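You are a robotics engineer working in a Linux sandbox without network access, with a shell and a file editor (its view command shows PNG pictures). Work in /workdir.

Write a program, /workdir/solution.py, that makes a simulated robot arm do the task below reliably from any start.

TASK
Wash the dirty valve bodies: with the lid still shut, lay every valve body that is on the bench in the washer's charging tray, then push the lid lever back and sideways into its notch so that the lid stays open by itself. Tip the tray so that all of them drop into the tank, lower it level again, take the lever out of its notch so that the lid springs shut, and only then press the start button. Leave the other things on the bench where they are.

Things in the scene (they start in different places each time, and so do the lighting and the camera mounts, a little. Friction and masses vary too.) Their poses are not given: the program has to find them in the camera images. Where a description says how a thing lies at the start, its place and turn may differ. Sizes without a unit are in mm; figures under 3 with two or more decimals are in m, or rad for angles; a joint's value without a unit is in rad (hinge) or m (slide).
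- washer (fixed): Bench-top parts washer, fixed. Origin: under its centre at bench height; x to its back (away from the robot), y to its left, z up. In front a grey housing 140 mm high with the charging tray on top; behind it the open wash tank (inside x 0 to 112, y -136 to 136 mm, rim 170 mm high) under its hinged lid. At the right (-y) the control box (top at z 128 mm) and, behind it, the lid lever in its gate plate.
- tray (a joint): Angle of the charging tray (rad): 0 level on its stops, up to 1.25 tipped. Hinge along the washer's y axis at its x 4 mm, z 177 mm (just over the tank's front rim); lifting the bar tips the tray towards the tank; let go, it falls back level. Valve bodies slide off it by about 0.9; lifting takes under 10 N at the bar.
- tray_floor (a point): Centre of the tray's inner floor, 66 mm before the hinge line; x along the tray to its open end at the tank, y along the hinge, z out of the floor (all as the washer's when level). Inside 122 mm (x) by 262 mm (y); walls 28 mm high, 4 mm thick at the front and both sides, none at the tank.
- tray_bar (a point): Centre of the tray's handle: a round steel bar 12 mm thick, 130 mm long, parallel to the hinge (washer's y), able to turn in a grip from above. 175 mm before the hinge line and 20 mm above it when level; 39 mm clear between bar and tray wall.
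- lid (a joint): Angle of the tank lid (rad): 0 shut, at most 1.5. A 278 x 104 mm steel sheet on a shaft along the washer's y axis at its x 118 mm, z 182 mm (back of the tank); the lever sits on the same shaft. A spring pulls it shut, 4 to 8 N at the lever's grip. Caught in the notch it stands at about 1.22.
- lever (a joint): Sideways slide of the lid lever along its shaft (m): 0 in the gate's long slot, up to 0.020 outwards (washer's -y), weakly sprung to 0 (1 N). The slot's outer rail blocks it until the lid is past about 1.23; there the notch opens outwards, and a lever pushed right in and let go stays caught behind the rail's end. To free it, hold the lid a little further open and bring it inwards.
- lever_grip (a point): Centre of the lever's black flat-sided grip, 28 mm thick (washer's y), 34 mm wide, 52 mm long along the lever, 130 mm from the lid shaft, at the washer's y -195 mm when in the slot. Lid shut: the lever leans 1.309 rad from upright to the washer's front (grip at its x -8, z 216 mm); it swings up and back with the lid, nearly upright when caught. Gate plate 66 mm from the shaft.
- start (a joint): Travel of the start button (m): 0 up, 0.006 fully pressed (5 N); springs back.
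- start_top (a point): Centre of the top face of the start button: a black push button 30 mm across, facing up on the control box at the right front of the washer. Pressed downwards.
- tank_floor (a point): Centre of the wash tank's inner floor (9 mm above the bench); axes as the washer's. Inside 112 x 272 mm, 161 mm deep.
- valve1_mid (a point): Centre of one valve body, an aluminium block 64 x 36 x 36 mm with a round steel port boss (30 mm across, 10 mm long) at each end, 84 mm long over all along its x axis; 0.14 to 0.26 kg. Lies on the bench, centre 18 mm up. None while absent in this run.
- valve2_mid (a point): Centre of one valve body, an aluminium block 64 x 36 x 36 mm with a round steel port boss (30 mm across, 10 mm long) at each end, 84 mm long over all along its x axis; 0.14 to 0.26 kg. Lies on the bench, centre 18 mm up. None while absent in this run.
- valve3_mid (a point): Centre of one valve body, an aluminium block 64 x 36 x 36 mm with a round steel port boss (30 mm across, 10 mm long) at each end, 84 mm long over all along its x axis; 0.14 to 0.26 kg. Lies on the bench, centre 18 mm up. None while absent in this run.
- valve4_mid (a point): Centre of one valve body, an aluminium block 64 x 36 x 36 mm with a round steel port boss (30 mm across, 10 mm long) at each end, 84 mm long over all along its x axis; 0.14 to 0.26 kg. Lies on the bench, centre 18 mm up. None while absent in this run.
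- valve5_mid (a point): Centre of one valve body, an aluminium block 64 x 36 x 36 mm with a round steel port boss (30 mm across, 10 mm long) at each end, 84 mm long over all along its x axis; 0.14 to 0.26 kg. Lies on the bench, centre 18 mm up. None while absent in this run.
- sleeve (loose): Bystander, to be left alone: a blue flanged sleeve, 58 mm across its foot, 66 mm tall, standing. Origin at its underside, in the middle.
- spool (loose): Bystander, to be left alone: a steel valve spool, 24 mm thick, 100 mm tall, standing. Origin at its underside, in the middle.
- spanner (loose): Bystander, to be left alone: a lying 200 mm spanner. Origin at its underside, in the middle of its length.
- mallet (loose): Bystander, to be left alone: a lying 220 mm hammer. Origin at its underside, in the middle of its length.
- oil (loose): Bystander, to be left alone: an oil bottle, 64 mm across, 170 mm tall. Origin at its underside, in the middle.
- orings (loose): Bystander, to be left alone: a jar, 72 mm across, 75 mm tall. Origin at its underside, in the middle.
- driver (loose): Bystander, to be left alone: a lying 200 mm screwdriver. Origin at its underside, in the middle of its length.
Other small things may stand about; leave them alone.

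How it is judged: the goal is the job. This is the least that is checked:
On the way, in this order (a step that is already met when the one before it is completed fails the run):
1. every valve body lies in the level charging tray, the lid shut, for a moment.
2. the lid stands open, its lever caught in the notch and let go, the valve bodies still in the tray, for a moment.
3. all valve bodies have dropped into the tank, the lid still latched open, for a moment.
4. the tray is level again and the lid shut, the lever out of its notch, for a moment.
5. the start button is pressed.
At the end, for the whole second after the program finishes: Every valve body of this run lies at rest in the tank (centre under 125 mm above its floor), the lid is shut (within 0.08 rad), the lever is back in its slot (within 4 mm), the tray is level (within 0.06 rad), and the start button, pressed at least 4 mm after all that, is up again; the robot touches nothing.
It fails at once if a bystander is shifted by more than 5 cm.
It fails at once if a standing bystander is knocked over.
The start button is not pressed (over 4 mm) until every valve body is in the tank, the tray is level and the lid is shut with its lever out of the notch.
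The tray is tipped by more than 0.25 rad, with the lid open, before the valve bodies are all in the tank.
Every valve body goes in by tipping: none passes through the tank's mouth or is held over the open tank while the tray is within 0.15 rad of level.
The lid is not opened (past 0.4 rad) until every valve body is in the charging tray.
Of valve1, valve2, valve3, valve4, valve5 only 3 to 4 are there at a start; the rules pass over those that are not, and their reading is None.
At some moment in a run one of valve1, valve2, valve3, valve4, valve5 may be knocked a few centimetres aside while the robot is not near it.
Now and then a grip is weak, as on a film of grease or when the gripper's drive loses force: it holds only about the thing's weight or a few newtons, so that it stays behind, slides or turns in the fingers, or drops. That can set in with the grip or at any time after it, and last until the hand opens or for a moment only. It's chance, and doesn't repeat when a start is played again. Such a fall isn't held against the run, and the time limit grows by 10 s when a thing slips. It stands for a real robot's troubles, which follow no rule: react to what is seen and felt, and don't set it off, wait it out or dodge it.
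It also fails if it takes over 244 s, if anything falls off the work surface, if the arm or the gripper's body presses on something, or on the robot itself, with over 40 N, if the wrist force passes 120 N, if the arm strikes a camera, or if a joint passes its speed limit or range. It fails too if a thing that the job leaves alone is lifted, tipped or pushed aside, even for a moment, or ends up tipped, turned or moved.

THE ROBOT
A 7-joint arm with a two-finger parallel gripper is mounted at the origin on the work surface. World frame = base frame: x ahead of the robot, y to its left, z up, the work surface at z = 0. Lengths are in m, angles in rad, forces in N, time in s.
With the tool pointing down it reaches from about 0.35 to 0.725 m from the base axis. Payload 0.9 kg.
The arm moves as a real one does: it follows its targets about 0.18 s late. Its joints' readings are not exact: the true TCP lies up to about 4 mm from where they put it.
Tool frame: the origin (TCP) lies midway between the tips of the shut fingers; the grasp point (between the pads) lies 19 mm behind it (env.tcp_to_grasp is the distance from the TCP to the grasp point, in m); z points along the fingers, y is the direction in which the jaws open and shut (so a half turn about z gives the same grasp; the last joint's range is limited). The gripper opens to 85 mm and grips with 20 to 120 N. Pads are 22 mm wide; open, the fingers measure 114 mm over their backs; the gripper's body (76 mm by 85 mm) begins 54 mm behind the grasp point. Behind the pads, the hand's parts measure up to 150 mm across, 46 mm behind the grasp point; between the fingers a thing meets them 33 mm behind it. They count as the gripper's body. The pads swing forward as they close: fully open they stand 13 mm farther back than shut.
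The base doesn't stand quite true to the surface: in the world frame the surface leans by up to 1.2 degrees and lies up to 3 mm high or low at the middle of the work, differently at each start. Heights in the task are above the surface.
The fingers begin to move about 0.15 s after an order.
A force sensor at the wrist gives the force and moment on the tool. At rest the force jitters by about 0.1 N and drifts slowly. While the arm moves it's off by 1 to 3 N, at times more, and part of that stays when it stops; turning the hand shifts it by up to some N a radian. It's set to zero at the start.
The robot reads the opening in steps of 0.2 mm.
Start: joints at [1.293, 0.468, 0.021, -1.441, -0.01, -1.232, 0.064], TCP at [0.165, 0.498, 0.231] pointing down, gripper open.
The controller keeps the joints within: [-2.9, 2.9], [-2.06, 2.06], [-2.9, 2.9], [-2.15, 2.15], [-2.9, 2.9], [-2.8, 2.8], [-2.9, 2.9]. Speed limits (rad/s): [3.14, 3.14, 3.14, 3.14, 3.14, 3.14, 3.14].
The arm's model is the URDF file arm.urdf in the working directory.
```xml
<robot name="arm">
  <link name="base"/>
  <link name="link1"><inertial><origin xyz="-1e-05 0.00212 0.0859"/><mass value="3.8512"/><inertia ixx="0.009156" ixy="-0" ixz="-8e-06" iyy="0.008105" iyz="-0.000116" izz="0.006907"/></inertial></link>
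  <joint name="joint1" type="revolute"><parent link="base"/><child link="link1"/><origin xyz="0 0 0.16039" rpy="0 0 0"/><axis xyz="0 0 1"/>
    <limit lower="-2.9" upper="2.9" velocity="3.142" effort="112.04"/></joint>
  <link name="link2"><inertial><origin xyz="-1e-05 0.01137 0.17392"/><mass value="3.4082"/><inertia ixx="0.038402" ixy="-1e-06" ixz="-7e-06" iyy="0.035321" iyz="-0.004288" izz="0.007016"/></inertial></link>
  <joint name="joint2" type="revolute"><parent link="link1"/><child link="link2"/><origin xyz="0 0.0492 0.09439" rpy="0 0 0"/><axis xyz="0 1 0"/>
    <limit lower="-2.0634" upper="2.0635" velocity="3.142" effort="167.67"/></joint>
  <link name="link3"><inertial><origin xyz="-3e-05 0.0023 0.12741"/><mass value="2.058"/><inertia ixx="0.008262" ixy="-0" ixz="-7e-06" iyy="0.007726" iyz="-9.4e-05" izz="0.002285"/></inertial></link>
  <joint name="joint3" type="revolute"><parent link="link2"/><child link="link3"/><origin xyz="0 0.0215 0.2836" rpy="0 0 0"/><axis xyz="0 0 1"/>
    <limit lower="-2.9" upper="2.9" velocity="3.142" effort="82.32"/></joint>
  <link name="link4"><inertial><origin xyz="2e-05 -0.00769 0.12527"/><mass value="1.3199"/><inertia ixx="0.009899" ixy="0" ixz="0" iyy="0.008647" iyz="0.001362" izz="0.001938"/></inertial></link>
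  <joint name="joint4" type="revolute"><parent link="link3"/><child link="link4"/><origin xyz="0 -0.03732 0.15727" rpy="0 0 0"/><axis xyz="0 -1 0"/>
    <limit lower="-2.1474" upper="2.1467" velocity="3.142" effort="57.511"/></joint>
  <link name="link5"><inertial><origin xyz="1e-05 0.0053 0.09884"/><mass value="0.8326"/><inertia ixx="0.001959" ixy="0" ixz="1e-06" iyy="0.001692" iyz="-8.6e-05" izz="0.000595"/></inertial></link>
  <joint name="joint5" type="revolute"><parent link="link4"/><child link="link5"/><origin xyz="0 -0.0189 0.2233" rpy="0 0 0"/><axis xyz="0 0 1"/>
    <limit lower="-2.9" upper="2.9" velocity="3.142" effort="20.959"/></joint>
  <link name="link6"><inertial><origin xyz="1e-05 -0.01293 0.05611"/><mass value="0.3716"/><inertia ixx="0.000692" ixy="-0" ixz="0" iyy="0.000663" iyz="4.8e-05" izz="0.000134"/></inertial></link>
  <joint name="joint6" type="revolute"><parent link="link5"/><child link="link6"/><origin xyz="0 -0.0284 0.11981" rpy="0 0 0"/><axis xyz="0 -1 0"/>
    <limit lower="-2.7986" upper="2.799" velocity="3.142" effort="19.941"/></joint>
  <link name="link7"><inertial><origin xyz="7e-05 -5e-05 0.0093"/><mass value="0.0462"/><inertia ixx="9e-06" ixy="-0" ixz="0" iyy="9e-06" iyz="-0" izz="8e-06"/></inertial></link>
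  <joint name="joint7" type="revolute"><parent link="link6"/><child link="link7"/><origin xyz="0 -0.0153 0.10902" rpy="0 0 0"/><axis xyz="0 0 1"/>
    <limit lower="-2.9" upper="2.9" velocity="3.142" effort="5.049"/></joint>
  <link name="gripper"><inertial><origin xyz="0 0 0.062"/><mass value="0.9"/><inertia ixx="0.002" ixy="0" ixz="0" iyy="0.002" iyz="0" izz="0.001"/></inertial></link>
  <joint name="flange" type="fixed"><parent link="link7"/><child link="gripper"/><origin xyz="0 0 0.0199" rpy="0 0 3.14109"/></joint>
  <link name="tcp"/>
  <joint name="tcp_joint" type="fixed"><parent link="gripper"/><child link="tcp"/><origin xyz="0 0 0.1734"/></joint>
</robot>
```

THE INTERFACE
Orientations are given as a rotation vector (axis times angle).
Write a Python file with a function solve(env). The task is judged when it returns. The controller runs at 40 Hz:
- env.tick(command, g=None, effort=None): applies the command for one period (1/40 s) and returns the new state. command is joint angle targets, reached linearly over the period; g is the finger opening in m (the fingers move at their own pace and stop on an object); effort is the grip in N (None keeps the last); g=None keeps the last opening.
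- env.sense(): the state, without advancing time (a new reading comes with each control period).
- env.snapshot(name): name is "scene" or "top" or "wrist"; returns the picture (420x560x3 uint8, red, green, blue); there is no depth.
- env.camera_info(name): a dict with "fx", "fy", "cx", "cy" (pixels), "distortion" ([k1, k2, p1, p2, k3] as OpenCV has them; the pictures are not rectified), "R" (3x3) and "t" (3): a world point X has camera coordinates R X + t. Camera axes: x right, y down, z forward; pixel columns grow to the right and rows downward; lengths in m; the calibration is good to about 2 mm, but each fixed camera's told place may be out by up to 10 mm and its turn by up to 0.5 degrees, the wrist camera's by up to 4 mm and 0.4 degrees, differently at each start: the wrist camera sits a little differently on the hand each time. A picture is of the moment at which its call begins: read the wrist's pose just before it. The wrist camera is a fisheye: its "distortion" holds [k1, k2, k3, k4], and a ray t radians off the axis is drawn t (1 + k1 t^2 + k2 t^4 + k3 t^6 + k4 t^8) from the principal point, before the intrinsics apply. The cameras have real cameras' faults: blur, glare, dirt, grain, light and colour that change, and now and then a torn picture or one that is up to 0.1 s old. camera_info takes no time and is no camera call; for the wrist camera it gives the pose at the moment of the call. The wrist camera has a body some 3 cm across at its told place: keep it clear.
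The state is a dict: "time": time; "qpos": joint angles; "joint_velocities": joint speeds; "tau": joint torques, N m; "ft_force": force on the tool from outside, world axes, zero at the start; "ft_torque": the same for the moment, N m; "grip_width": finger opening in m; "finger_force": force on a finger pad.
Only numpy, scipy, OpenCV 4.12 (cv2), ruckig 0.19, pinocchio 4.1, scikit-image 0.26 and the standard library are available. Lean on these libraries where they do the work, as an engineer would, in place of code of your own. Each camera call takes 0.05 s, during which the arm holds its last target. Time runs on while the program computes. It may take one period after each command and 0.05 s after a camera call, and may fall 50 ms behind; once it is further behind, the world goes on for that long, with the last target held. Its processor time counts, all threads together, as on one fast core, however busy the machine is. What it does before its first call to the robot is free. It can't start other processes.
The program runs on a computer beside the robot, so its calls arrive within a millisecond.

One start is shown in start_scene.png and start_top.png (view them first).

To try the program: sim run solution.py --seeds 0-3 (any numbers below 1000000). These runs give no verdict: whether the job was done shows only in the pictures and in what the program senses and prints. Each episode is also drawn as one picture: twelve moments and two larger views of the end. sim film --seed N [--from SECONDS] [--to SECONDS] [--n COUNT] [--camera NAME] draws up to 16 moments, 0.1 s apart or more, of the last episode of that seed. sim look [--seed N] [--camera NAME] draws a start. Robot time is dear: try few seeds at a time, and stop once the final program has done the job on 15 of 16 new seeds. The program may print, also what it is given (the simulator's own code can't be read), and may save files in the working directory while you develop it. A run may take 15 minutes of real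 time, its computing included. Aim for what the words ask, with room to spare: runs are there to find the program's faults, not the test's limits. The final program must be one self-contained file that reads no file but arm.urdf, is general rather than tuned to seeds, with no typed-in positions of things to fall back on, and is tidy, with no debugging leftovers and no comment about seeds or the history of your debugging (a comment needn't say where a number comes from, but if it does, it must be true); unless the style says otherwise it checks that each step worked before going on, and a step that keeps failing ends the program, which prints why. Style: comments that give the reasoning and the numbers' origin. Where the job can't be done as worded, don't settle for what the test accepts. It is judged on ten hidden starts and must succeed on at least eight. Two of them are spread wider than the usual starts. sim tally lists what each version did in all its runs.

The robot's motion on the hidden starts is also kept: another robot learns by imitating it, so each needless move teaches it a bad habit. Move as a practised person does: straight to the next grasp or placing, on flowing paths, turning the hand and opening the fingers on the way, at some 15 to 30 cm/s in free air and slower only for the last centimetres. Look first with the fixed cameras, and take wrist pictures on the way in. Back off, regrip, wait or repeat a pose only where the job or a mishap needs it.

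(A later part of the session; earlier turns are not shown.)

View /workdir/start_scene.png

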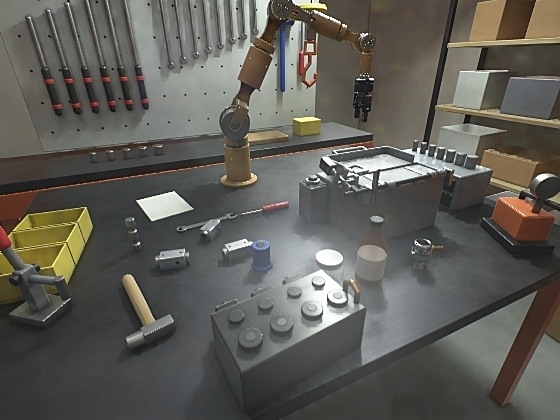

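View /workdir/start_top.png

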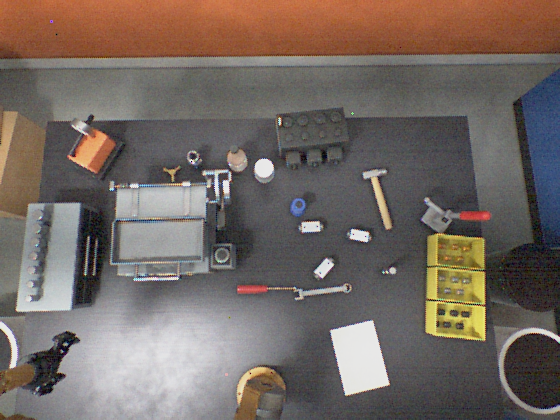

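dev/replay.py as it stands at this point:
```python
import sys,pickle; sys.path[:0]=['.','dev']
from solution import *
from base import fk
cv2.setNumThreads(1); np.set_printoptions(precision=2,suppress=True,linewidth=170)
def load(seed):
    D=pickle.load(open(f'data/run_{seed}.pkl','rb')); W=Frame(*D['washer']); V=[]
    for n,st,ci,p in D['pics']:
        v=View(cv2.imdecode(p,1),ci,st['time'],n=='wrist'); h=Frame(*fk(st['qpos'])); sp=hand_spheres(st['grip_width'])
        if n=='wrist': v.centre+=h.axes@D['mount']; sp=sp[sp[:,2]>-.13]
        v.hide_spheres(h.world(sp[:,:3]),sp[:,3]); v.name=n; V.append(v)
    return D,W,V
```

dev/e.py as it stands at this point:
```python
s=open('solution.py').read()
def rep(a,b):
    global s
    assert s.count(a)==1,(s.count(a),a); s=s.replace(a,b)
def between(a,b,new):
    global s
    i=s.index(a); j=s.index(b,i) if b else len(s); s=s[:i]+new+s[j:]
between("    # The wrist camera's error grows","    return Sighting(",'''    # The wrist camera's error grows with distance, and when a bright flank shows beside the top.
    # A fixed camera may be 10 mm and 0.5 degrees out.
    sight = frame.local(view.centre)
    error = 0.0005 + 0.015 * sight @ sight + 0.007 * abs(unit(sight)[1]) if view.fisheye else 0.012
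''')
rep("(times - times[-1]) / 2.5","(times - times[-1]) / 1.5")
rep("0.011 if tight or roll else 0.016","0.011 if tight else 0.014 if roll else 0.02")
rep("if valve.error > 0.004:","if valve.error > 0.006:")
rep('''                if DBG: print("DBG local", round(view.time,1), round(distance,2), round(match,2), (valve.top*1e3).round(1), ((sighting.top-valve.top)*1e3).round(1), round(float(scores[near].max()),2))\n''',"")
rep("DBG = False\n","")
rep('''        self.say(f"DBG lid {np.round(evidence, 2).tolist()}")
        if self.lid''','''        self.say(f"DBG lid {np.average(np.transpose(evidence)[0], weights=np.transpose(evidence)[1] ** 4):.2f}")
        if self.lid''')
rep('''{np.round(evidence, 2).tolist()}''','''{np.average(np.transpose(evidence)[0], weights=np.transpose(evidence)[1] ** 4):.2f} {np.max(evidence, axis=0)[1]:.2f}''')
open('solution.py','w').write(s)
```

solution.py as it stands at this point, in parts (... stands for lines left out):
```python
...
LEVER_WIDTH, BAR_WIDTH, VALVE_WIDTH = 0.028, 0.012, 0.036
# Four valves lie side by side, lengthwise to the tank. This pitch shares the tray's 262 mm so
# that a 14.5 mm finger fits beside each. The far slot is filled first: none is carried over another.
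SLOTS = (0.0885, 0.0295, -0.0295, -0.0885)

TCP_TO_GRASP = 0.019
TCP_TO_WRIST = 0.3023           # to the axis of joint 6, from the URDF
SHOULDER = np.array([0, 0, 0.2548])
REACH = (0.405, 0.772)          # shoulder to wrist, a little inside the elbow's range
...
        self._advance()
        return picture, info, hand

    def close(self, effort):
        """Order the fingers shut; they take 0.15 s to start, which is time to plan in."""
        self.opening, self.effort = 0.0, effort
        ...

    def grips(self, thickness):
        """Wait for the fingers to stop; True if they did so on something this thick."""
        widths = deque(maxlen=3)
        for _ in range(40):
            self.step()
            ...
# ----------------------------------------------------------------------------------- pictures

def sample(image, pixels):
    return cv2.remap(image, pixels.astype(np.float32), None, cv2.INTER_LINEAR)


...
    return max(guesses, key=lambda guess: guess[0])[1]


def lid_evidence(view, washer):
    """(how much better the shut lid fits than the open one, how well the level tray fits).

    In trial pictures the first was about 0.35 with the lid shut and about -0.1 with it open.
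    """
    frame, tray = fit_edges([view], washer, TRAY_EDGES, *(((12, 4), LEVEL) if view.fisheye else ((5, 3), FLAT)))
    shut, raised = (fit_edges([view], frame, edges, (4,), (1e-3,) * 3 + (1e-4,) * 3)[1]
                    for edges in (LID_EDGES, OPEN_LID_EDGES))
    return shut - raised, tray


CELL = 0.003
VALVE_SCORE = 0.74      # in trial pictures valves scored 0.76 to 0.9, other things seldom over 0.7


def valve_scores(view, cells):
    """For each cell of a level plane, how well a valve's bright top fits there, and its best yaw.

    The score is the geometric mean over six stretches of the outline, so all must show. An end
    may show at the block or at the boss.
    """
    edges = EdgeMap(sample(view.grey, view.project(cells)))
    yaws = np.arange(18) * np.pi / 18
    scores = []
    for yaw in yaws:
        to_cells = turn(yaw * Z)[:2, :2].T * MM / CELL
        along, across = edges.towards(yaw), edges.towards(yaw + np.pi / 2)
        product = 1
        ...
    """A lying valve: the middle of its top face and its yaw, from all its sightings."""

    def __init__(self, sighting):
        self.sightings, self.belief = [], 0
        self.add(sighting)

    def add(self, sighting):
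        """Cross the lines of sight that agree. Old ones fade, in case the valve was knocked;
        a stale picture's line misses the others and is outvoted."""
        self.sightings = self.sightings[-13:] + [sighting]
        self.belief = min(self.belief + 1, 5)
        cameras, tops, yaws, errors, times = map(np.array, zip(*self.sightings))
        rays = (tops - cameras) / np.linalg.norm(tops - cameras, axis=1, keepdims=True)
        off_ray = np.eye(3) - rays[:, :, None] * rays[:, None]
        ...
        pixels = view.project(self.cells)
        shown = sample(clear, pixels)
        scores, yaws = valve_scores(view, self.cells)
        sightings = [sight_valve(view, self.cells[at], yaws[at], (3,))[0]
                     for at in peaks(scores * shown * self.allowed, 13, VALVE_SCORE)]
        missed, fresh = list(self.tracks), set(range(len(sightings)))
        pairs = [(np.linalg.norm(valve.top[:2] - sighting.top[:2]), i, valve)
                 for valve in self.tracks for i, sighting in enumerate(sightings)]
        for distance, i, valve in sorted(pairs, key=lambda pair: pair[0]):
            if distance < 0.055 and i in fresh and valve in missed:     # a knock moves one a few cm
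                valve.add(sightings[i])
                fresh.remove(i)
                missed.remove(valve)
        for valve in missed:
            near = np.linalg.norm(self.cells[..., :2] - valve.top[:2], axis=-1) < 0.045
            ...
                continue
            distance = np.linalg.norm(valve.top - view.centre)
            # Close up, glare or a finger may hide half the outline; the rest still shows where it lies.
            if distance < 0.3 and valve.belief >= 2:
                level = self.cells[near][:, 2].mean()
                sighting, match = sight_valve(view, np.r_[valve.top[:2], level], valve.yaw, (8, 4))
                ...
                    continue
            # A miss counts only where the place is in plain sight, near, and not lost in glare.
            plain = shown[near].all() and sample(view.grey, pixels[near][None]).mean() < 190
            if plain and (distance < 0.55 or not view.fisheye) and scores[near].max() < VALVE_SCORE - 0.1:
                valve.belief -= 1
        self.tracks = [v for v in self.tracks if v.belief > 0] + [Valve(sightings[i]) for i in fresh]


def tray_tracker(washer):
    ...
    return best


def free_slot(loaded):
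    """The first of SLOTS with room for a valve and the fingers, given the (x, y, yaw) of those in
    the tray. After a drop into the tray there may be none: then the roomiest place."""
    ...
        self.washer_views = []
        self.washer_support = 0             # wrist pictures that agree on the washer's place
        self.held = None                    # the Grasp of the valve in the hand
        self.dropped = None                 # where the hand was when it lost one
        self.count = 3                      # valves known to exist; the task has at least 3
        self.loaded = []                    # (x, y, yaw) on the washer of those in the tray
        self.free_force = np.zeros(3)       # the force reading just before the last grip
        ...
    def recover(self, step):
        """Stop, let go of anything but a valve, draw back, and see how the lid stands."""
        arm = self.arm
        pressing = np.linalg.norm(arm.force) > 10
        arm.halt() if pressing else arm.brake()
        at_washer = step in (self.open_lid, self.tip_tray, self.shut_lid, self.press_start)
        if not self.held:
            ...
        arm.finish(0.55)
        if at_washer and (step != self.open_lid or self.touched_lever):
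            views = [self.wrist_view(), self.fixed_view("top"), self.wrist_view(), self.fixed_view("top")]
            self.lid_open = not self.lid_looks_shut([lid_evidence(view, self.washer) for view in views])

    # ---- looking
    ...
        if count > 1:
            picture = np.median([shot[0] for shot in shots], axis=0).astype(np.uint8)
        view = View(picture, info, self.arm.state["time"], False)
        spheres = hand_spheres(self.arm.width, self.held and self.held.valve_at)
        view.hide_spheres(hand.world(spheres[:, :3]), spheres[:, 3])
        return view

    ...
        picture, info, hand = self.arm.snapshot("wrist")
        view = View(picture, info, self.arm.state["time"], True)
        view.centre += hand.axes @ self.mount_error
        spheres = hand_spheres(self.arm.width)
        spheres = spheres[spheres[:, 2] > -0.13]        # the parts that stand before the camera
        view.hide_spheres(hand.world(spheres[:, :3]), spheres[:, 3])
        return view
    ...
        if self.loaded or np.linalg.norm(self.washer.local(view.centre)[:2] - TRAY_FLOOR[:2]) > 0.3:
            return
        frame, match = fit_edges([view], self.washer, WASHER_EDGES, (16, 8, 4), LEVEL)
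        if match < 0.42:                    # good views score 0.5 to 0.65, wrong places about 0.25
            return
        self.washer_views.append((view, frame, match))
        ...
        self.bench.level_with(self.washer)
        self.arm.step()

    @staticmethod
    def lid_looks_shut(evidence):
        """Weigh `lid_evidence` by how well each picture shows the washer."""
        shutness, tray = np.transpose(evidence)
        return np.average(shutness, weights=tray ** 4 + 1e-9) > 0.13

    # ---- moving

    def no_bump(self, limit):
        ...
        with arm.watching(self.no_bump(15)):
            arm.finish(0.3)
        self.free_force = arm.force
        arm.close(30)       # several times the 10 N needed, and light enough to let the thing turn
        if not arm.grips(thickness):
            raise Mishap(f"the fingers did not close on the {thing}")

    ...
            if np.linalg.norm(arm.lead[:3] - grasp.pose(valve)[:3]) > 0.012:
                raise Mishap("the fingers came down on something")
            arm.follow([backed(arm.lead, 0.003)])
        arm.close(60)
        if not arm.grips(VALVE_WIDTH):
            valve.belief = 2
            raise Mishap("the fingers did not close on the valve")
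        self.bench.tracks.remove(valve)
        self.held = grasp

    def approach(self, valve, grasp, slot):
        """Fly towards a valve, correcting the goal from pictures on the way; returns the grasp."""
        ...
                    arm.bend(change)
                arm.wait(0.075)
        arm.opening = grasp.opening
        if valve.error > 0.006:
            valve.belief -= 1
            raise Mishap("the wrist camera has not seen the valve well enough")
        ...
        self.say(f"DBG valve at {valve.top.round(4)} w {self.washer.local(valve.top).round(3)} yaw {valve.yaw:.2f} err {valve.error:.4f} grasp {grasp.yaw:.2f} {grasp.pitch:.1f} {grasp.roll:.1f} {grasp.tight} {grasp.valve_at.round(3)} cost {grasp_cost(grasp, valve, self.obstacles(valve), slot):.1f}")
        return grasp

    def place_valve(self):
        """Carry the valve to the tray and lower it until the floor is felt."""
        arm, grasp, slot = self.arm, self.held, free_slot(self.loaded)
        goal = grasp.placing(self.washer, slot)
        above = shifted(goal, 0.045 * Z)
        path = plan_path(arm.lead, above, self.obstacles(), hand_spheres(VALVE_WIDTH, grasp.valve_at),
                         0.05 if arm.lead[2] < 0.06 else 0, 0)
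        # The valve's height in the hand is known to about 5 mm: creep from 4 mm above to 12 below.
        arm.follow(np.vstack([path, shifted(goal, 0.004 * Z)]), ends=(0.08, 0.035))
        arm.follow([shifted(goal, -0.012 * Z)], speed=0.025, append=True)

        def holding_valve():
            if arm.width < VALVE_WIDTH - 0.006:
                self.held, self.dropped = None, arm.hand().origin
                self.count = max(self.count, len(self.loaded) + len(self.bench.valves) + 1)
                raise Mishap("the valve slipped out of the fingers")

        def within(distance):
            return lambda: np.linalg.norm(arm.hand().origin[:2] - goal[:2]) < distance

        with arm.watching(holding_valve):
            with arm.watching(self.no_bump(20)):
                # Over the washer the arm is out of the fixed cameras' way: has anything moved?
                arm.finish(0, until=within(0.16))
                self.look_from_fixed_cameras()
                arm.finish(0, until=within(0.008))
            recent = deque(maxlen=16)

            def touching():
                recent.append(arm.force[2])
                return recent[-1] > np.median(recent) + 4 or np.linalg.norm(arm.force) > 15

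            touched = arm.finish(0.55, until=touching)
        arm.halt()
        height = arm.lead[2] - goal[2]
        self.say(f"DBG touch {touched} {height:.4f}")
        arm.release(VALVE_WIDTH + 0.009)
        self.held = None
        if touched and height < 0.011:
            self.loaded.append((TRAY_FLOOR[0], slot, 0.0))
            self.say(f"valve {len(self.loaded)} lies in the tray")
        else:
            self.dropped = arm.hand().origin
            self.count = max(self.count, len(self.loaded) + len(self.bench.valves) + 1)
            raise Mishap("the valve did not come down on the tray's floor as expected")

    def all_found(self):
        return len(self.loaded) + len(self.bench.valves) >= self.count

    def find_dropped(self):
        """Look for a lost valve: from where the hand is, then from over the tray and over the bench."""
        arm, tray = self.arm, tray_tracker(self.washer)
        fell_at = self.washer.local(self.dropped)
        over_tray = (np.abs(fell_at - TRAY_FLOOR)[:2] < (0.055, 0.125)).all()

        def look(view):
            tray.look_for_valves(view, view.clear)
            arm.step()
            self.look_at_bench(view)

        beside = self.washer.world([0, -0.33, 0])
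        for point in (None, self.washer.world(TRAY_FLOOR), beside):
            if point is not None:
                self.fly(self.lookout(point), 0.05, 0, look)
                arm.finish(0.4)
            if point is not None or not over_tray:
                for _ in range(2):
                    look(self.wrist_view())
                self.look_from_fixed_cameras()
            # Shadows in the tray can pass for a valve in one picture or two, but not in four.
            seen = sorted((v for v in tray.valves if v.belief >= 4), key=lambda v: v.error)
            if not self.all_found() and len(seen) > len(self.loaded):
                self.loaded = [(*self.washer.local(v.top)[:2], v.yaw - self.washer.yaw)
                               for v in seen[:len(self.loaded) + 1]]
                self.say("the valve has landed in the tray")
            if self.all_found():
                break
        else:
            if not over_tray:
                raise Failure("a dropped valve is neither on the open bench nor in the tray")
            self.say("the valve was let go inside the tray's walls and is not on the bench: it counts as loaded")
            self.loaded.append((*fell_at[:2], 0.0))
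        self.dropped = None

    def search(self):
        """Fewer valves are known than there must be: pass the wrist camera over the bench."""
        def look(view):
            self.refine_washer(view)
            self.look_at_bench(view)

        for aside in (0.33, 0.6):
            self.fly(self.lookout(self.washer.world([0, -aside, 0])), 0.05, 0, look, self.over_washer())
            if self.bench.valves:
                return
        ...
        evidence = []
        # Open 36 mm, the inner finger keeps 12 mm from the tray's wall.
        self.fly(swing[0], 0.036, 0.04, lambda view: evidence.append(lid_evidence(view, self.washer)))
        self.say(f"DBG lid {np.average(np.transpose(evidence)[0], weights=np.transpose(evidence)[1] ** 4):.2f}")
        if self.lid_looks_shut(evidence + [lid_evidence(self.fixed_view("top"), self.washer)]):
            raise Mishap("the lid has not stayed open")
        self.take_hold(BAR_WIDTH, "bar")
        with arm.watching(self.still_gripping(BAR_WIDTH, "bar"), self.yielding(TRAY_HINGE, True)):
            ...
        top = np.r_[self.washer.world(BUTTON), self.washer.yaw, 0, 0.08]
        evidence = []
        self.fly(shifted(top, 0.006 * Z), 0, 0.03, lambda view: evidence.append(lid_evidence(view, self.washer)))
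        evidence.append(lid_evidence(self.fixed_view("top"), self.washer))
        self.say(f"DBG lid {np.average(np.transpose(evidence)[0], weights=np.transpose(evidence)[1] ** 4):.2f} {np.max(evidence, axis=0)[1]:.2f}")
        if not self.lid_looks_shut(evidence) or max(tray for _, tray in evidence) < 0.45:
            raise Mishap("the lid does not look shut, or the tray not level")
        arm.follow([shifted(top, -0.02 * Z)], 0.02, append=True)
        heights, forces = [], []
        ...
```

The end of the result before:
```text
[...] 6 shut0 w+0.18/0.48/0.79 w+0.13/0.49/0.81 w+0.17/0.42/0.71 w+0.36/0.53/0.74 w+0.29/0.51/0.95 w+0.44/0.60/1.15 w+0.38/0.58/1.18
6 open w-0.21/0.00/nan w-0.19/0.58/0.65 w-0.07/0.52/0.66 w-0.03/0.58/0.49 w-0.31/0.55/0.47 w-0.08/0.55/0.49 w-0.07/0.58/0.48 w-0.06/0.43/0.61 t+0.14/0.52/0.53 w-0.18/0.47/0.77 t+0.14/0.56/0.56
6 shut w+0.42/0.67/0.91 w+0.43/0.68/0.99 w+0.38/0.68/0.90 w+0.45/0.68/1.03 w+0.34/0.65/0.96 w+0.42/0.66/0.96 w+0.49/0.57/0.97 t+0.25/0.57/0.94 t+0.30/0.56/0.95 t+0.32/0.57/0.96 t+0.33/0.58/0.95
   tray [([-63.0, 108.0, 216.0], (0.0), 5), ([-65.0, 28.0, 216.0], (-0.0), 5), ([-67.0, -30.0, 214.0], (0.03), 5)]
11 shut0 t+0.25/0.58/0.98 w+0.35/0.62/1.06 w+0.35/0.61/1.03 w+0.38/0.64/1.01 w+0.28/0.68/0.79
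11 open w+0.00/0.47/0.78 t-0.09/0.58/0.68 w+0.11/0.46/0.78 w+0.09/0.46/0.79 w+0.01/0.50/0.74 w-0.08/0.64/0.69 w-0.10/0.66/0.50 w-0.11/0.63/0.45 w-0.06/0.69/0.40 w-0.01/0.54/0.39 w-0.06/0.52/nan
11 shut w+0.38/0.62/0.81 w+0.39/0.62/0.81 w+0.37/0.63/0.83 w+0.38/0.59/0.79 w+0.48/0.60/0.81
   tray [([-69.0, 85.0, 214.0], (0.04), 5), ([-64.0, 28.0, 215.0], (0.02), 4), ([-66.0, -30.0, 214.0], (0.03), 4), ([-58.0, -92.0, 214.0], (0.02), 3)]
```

```bash
cd /workdir; cat > dev/t14.py <<'E'
from replay import *
for seed in sys.argv[1:]:
    D,W,V=load(seed); T=tray_tracker(W); print(seed)
    for v in V:
        if 8<v.time<40 and (v.name=='top' or v.fisheye and np.linalg.norm(W.local(v.centre)[:2]-[-.06,0])<.22):
            sc,y=valve_scores(v,T.cells); sc=sc*T.allowed*sample(v.clear,v.project(T.cells))
            print('  ',v.name[0],round(v.time,1),sorted([(int(W.local(T.cells[a])[1]*1e3),int(W.local(T.cells[a])[0]*1e3),int(sc[a]*100)) for a in peaks(sc,11,.74)],reverse=True))
E
python dev/t14.py 1 6; python dev/plot.py 1 8 40 pics/b.png
```

View /workdir/pics/b.png

```text
1
   t 8.4 []
   w 10.3 [(87, -61, 85)]
   w 10.5 [(87, -61, 86)]
   w 10.7 [(90, -64, 88)]
   w 10.9 [(84, -64, 87)]
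   w 11.1 [(81, -61, 82)]
   w 11.3 [(87, -64, 86)]
   w 11.5 [(84, -67, 89)]
   w 11.7 [(81, -67, 84)]
   t 17.9 []
   w 19.6 [(30, -64, 87)]
   w 19.8 [(30, -64, 86)]
   w 20.0 [(30, -64, 87)]
   w 20.2 [(84, -64, 83), (27, -67, 80)]
   w 20.4 [(84, -64, 85), (27, -64, 85)]
   w 20.6 [(84, -67, 81), (24, -67, 83)]
   w 20.8 [(81, -67, 79), (24, -67, 78)]
   w 21.0 [(78, -64, 79), (21, -64, 76)]
   t 27.9 []
   w 29.5 [(81, -61, 84), (-29, -64, 87)]
   w 29.7 [(81, -61, 84), (-29, -64, 87)]
   w 29.9 [(84, -64, 84), (-29, -64, 86)]
   w 30.1 [(84, -64, 83), (27, -64, 83), (-29, -64, 84)]
   w 30.3 [(84, -67, 81), (24, -67, 84), (-29, -64, 86)]
   w 30.5 [(81, -67, 81), (24, -67, 83), (-32, -67, 87)]
   w 30.7 [(78, -70, 80), (21, -70, 77), (-35, -67, 84)]
   w 30.9 [(72, -67, 74), (18, -64, 75), (-38, -79, 81)]
   t 35.8 [(102, -67, 86), (3, -107, 74)]
   w 37.4 [(-89, -64, 84)]
   w 37.7 [(-89, -64, 85)]
   w 37.9 [(81, -61, 77), (39, -70, 77), (-2, -64, 80), (-89, -64, 78)]
   w 38.2 [(84, -67, 79), (39, -73, 76), (-2, -70, 84), (-89, -67, 83)]
   w 38.4 [(69, -64, 78)]
6
   t 8.5 []
   w 10.2 [(87, -61, 86)]
   w 10.4 [(87, -61, 87)]
   w 10.6 [(87, -61, 85)]
   w 10.8 [(87, -64, 85)]
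   w 11.0 [(87, -61, 82)]
   w 11.2 []
   w 11.4 [(87, -64, 85)]
   w 11.6 [(84, -52, 74)]
   w 11.8 []
   t 17.0 []
   w 18.9 [(30, -61, 86)]
   w 19.2 [(30, -61, 86)]
   w 19.4 [(30, -61, 83)]
   w 19.6 [(87, -61, 80), (30, -61, 84)]
   w 19.9 [(87, -64, 86), (30, -64, 83)]
   w 20.1 [(99, -58, 84), (27, -61, 83)]
   w 20.3 [(108, -61, 82), (27, -64, 81)]
   t 25.3 [(108, -55, 83), (27, -64, 83)]
   w 27.0 [(-29, -58, 90)]
   w 27.3 [(-29, -58, 90)]
   w 27.5 [(105, -58, 81), (-29, -61, 86)]
   w 27.8 [(108, -58, 82), (27, -64, 80)]
   w 28.0 [(99, -55, 82), (18, -61, 79)]
   w 28.3 [(99, -58, 78), (24, -49, 76), (-32, -49, 85)]
   w 28.5 [(99, -58, 78), (21, -49, 75), (-35, -52, 77)]
   w 33.8 [(105, -58, 83), (27, -67, 80), (-32, -67, 86)]
   w 34.0 [(108, -61, 84), (27, -67, 80), (-29, -67, 83)]
   w 34.2 [(108, -61, 85), (27, -67, 82), (-29, -67, 81)]
   w 34.4 [(108, -61, 87), (27, -64, 84), (-26, -64, 83)]
   w 34.6 [(117, -85, 83), (42, -76, 85)]
   t 34.8 [(105, -58, 83), (27, -61, 75), (-32, -64, 83)]
   w 39.6 [(96, -79, 78)]
   t 39.6 []
```

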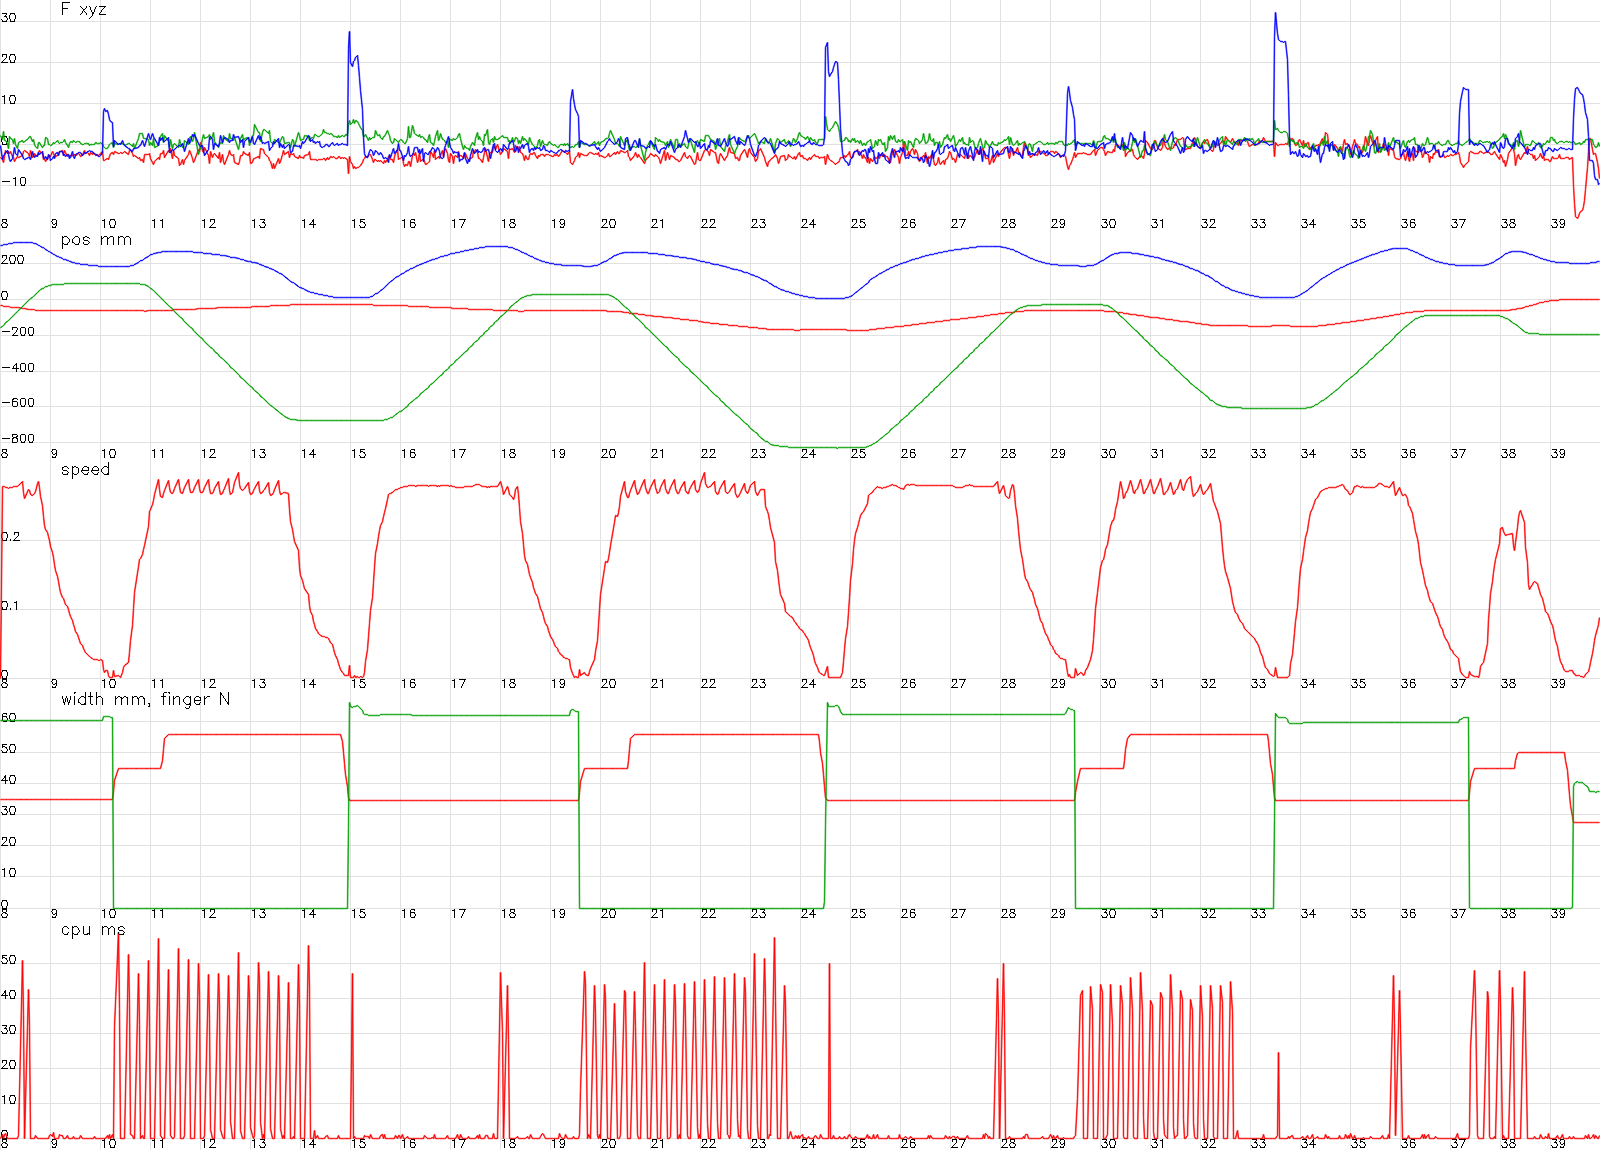

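```bash
cd /workdir; cp dev/ed.py dev/e.py; cat >> dev/e.py <<'PY'
rep("None, cv2.INTER_LINEAR)","None, cv2.INTER_LINEAR, borderMode=cv2.BORDER_REPLICATE)")
between("    def close(self, effort):","        widths = deque(maxlen=3)",'''    def grip(self, thickness, effort):
        """Shut the fingers; True if they stop on something this thick."""
        self.opening, self.effort = 0.0, effort
''')
rep('''        arm.close(30)       # several times the 10 N needed, and light enough to let the thing turn
        if not arm.grips(thickness):''','''        # 30 N is several times the 10 N needed, and light enough to let the thing turn in the pads.
        if not arm.grip(thickness, 30):''')
rep('''        arm.close(60)
        if not arm.grips(VALVE_WIDTH):''','''        if not arm.grip(VALVE_WIDTH, VALVE_GRIP):''')
rep("TCP_TO_GRASP = 0.019\n","VALVE_GRIP = 60                 # N\n\nTCP_TO_GRASP = 0.019\n")
rep("SLOTS = (0.0885, 0.0295, -0.0295, -0.0885)\n\n","SLOTS = (0.0885, 0.0295, -0.0295, -0.0885)\n")
between("def lid_evidence(","CELL = 0.003",'''def lid_evidence(view, washer):
    """(how shut the lid looks, how well the level tray's edges match).

    Shut, the lid's edges lie where they should and it is as bright as the tray; open, the dark
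    tank shows instead. Trial runs averaged over 0.3 with the lid shut and under 0.1 with it open.
    """
    frame, tray = fit_edges([view], washer, TRAY_EDGES, *(((12, 4), LEVEL) if view.fisheye else ((5, 3), FLAT)))
    shut, raised = (fit_edges([view], frame, edges, (4,), (1e-3,) * 3 + (1e-4,) * 3)[1]
                    for edges in (LID_EDGES, OPEN_LID_EDGES))
    greys = []
    for stretch in ((0.025, 0.07), (-0.1, -0.03)):      # lid, tray floor
        pixels = view.project(frame.world(grid(stretch, (-0.1, 0.1), TRAY_FLOOR[2], 0.006)))
        shown = sample(view.clear, pixels) > 0
        if shown.mean() < 0.3:
            return 0.0, 0.0
        greys.append(np.median(sample(view.grey, pixels)[shown]) + 1)
    return shut - raised + 0.6 * (np.clip(greys[0] / greys[1], 0.4, 1) - 0.8), tray


def lid_shutness(evidence):
    """The mean of `lid_evidence`, weighted by how well each picture shows the washer."""
    shutness, tray = np.transpose(evidence)
    return np.average(shutness, weights=tray ** 4 + 1e-9)


''')
between("    @staticmethod\n    def lid_looks_shut","    # ---- moving","")
rep("not self.lid_looks_shut([lid_evidence(view, self.washer) for view in views])","lid_shutness([lid_evidence(view, self.washer) for view in views]) < 0.19")
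between('''        self.say(f"DBG lid {np.average(np.transpose(evidence)[0], weights=np.transpose(evidence)[1] ** 4):.2f}")''','''            raise Mishap("the lid has not''','''        evidence.append(lid_evidence(self.fixed_view("top"), self.washer))
        self.say(f"DBG lid {lid_shutness(evidence):.2f}")
        if lid_shutness(evidence) > 0.25:
''')
between('''        self.say(f"DBG lid {np.average''','''            raise Mishap("the lid does not''','''        self.say(f"DBG lid {lid_shutness(evidence):.2f} {np.max(evidence, axis=0)[1]:.2f}")
        # A tipped tray's edges matched at under 0.3, a level one's at over 0.5.
        if lid_shutness(evidence) < 0.13 or max(tray for _, tray in evidence) < 0.35:
''')
rep("if match < 0.42:  ","if match < 0.38:  ")
# tracker
rep('''        self.sightings, self.belief = [], 0
        self.add(sighting)
''','''        self.sightings = []
        self.hits = self.belief = 1         # times found; the same less the misses, at most 5
        self.add(sighting)
''')
rep("        self.belief = min(self.belief + 1, 5)\n","")
between("        sightings = [sight_valve(view, self.cells[at]","        missed, fresh","""        # The hand or the picture's edge can cut a long bright thing down to a valve's length.
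        whole = cv2.erode(sample(view.clear, pixels), cv2.getStructuringElement(cv2.MORPH_ELLIPSE, (21, 21)))
        # Aluminium has the bench's tint; the hammer's handle, just as wide, is much redder.
        red, _, blue = cv2.split(cv2.blur(sample(view.colour, pixels), (7, 7)).astype(np.float32) + 10)
        warmth = (red - blue) / (red + blue)
        grey = warmth < np.median(warmth[::5, ::5]) + 0.1
        sightings = [sight_valve(view, self.cells[at], yaws[at], (3,))[0]
                     for at in peaks(scores * shown * whole * grey * self.allowed, 13, VALVE_SCORE)]
""")
rep('''                valve.add(sightings[i])
''','''                valve.add(sightings[i])
                valve.hits, valve.belief = valve.hits + 1, min(valve.belief + 1, 5)
''')
rep("if distance < 0.3 and valve.belief >= 2:","if distance < 0.3 and valve.hits >= 2:")
rep("scores[near].max() < VALVE_SCORE - 0.1","scores[near].max() < VALVE_SCORE - 0.08")
rep('''        self.tracks = [v for v in self.tracks if v.belief > 0] + [Valve(sightings[i]) for i in fresh]
''','''        self.tracks = [valve for valve in self.tracks if valve.belief > 0]
        for sighting in (sightings[i] for i in fresh):
            # Right beside a valve, a sighting is that valve's bright flank.
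            if all(np.linalg.norm(valve.top[:2] - sighting.top[:2]) > 0.05 for valve in self.valves):
                self.tracks.append(Valve(sighting))
''')
rep("if valve.error > 0.006:","if valve.error > 0.006 or valve.hits < 3:")
rep("        spheres = hand_spheres(self.arm.width)\n        spheres = spheres[","        spheres = hand_spheres(self.arm.width, self.held and self.held.valve_at)\n        spheres = spheres[")
between("def free_slot(","# ------",'''def slot_room(loaded, slot):
    """The gaps round a valve laid at `slot` and round the fingers that hold it, given the
    (x, y, yaw) of the valves already in the tray. A valve counts as three discs."""
    discs = [(x + s * np.cos(yaw) - TRAY_FLOOR[0], y + s * np.sin(yaw) - slot)
             for x, y, yaw in loaded for s in (-0.024, 0, 0.024)]
    wall = 0.131 - abs(slot)
    body = min([wall] + [np.hypot(max(abs(x) - 0.024, 0), y) - 0.018 for x, y in discs]) - 0.018
    fingers = min([wall - 0.03] + [np.hypot(x, abs(y) - 0.03) - 0.018 for x, y in discs]) - 0.007
    return body, fingers


def free_slot(loaded):
    """The farthest place with room for valve and fingers. After a knock or a drop there may be
    none; then the place with most room for the valve, which is let go when the fingers land."""
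    places = [*SLOTS, *np.linspace(0.108, -0.108, 73)]
    roomy = (slot for slot in places if min(slot_room(loaded, slot)) > 0.002)
    return next(roomy, max(places, key=lambda slot: slot_room(loaded, slot)[0]))


''')
between("    def place_valve(self):","    def all_found(",'''    def place_valve(self):
        """Carry the valve to the tray and lower it until the floor is felt."""
        arm = self.arm
        start = arm.hand().origin

        def holding_valve():
            if arm.width < VALVE_WIDTH - 0.006:
                self.lose_valve()
                raise Mishap("the valve slipped out of the fingers")
            if arm.state["finger_force"] < VALVE_GRIP / 4 and start[2] < 0.06 and arm.hand().origin[2] < start[2] + 0.01:
                raise Mishap("the grip went slack before the valve was lifted")

        with arm.watching(holding_valve):
            with arm.watching(self.no_bump(20)):
                slot = self.carry()
                goal = self.held.placing(self.washer, slot)
                # The valve's height in the hand is known to about 4 mm: the last stretch is slow,
                # and so is the whole way down if the fingers may land on a neighbour.
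                cramped = min(slot_room(self.loaded, slot)) < 0
                arm.follow([shifted(goal, 0.003 * Z)], 0.06 if cramped else 0.15, (0.15, 0.035), append=True)
                arm.follow([shifted(goal, -0.012 * Z)], 0.025, append=True)
                # The arm is now out of the fixed cameras' way: has anything on the bench moved?
                self.look_from_fixed_cameras()
            recent = deque(maxlen=16)

            def touching():
                recent.append(arm.force[2])
                return recent[-1] > np.median(recent) + 4 or np.linalg.norm(arm.force) > 15

            touched = arm.finish(0.55, until=touching)
        arm.halt()
        height = arm.lead[2] - goal[2]
        self.say(f"DBG touch {touched} {height:.4f} slot {slot:.3f} {np.round(self.loaded, 3).tolist()}")
        arm.release(VALVE_WIDTH + 0.009)
        if not touched or height > 0.011:
            self.lose_valve()
            raise Mishap("the valve did not come down on the tray's floor as expected")
        self.held = None
        self.loaded.append((TRAY_FLOOR[0], slot, 0.0))
        self.say(f"valve {len(self.loaded)} lies in the tray")

    def carry(self):
        """Fly the valve to just over a free place in the tray, and return that slot. Valves in
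        the tray can be knocked too, so the wrist camera checks them on the way in."""
        arm, grasp, laid = self.arm, self.held, list(self.loaded)
        spheres = hand_spheres(VALVE_WIDTH, grasp.valve_at)

        def set_course(slot, leave, heading=None):
            above = shifted(grasp.placing(self.washer, slot), 0.045 * Z)
            arm.follow(plan_path(arm.lead, above, self.obstacles(), spheres, leave, 0, heading),
                       ends=(0.08 if heading is None else FREE_SPEED, 0.13))

        slot = free_slot(laid)
        set_course(slot, 0.05 if arm.lead[2] < 0.06 else 0)
        tray, tracks = tray_tracker(self.washer), []
        for x, y, yaw in laid:
            top = self.washer.world([x, y, TRAY_FLOOR[2] + VALVE_WIDTH])
            tracks.append(Valve(Sighting(top + Z, top, yaw + self.washer.yaw, 0.004, arm.state["time"])))
            tracks[-1].belief = 5
        tray.tracks = list(tracks)
        while len(arm.route) > 8:
            arm.step()
            if not laid or np.linalg.norm(self.washer.local(arm.hand().origin)[:2] - (TRAY_FLOOR[0], slot)) > 0.25:
                continue
            view = self.wrist_view()
            tray.look_for_valves(view, view.clear)
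            for i, valve in enumerate(tracks):
                x, y, _ = self.washer.local(valve.top)
                # Slanting views are some mm out; a real shift is larger and seen more than once.
                moved = np.hypot(x - laid[i][0], y - laid[i][1]) > 0.01 and valve.hits >= 3
                self.loaded[i] = (x, y, valve.yaw - self.washer.yaw) if moved else laid[i]
            if min(slot_room(self.loaded, slot)) < 0 and abs(free_slot(self.loaded) - slot) > 0.004:
                slot = free_slot(self.loaded)
                set_course(slot, 0, arm.heading())
        return slot

    def lose_valve(self):
        self.held, self.dropped = None, self.arm.hand().origin
        self.count = max(self.count, len(self.loaded) + len(self.bench.valves) + 1)

    def regrip(self):
        """Open, go back down to where the valve was taken, and shut the fingers afresh."""
        arm = self.arm
        arm.halt()
        arm.release(self.held.opening)
        arm.follow([self.taken_at], 0.06)
        if arm.finish(0.3, until=lambda: np.linalg.norm(arm.force) > 15):
            arm.halt()
        if not arm.grip(VALVE_WIDTH, VALVE_GRIP):
            self.lose_valve()

''')
rep("        self.held = grasp\n","        self.held, self.taken_at = grasp, arm.lead\n")
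rep("        self.dropped = None                 # where the hand was when it lost one\n","        self.taken_at = None                # the pose at which it was taken\n        self.dropped = None                 # where the hand was when it lost one\n")
rep('''        pressing = np.linalg.norm(arm.force) > 10
''','''        if self.held and arm.state["finger_force"] < VALVE_GRIP / 4 and arm.hand().origin[2] < self.taken_at[2] + 0.02:
            self.regrip()
            if self.held:
                return
        pressing = np.linalg.norm(arm.force) > 10
''')
rep('''        start = arm.hand().origin

        def holding_valve''','''
        def holding_valve''')
rep('''            if arm.state["finger_force"] < VALVE_GRIP / 4 and start[2] < 0.06 and arm.hand().origin[2] < start[2] + 0.01:''','''            if self.slack_at_bench():''')
rep('''        if self.held and arm.state["finger_force"] < VALVE_GRIP / 4 and arm.hand().origin[2] < self.taken_at[2] + 0.02:''','''        if self.held and self.slack_at_bench():''')
rep('''    def regrip(self):''','''    def slack_at_bench(self):
        """The pads have lost their force, and the valve is still as good as on the bench."""
        return (self.arm.state["finger_force"] < VALVE_GRIP / 4
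                and self.arm.hand().origin[2] < self.taken_at[2] + 0.012)

    def regrip(self):''')
open('solution.py','w').write(s)
PY
python dev/e.py; cat > dev/t15.py <<'E'
from replay import *
import time
for wx,wy,yaw in[(.58,.14,-.09),(.6,.1,.15)]:
  W=Frame([wx,wy,0],turn(yaw*Z)); O=Obstacles(W,False)
  for y in(-.18,-.2,-.225,-.25,-.28):
    row=[]
    for x in(-.11,-.02,.04,.11):
        for a in(0,.8,1.57,2.35):
            v=Valve(Sighting(Z,W.world([x,y,.036]),a+yaw,.001,0)); ends=W.local(v.top+np.outer([-.03,0,.03],[np.cos(v.yaw),np.sin(v.yaw),0]))
            if min(box_distance(ends,lo,hi).min() for lo,hi in O.boxes)<.025: row.append('    -    '); continue
            g,c=choose_grasp(v,O,-.0885); p=g.pose(v); gap=O.clearance(np.array([backed(p,d) for d in(0,.02,.04,.06)]),hand_spheres(g.opening)).min()
            try:
                a_=shifted(g.placing(W,-.0885),.045*Z); sp=hand_spheres(.036,g.valve_at); P=plan_path(p,a_,O,sp,.05,0); pg=O.clearance(P[2:-3],sp).min()*1e3
                Q=plan_path(g.placing(W,-.03),p,O,hand_spheres(g.opening),.045,.06); pg=min(pg,O.clearance(Q[3:-2],hand_spheres(g.opening)).min()*1e3)
            except Failure: pg=-99
            row.append(f'{gap*1e3:4.0f}/{pg:<4.0f}')
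    print(y,''.join(row))
E
time python dev/t15.py
```

```text
-0.18     -        -        -        -        -        -        -        -       2/1       -        -        -     -20/-99     -        -        -    
-0.2     -        -        -        -        -       6/18    10/7      9/7      3/5     10/21    15/21    15/7     -3/-1    15/15     7/17    13/22  
-0.225     -        -        -        -        -      11/15    10/7     11/17    14/17    17/7     20/25    10/16     2/7     15/7     20/15    16/-99 
-0.25    4/7       -        -        -       8/7     10/6     25/22    11/16    15/13    13/19    14/27    15/-99   13/17    12/21    14/22    16/21  
-0.28   16/16    14/16    28/25    12/16    15/17    14/11    31/25    15/19    16/21    16/11    13/16    19/22    14/18    12/22    13/20    27/19  
-0.18     -        -        -        -        -        -        -        -       2/1       -        -        -     -20/-15     -        -        -    
-0.2     -        -        -        -        -       6/-99   10/-99    9/5      3/5     10/7     15/15    15/-99   -3/-1    -2/-99    7/-99   -4/-99 
-0.225     -        -        -        -        -      11/15    10/7     11/17    14/17    17/7     20/-99   30/-99    2/7     11/-99   20/7      7/12  
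-0.25    4/12      -        -        -       8/7     10/6     25/22    11/16    15/13    13/19    14/20    12/23    14/22    20/15    14/-99    9/17  
-0.28   16/16    14/16    28/25    12/16    15/17    14/11    31/25    15/19    16/21    16/11    13/16    19/16    15/11    12/22    13/20    19/26  

real	0m34.864s
user	0m35.204s
sys	0m0.109s
```

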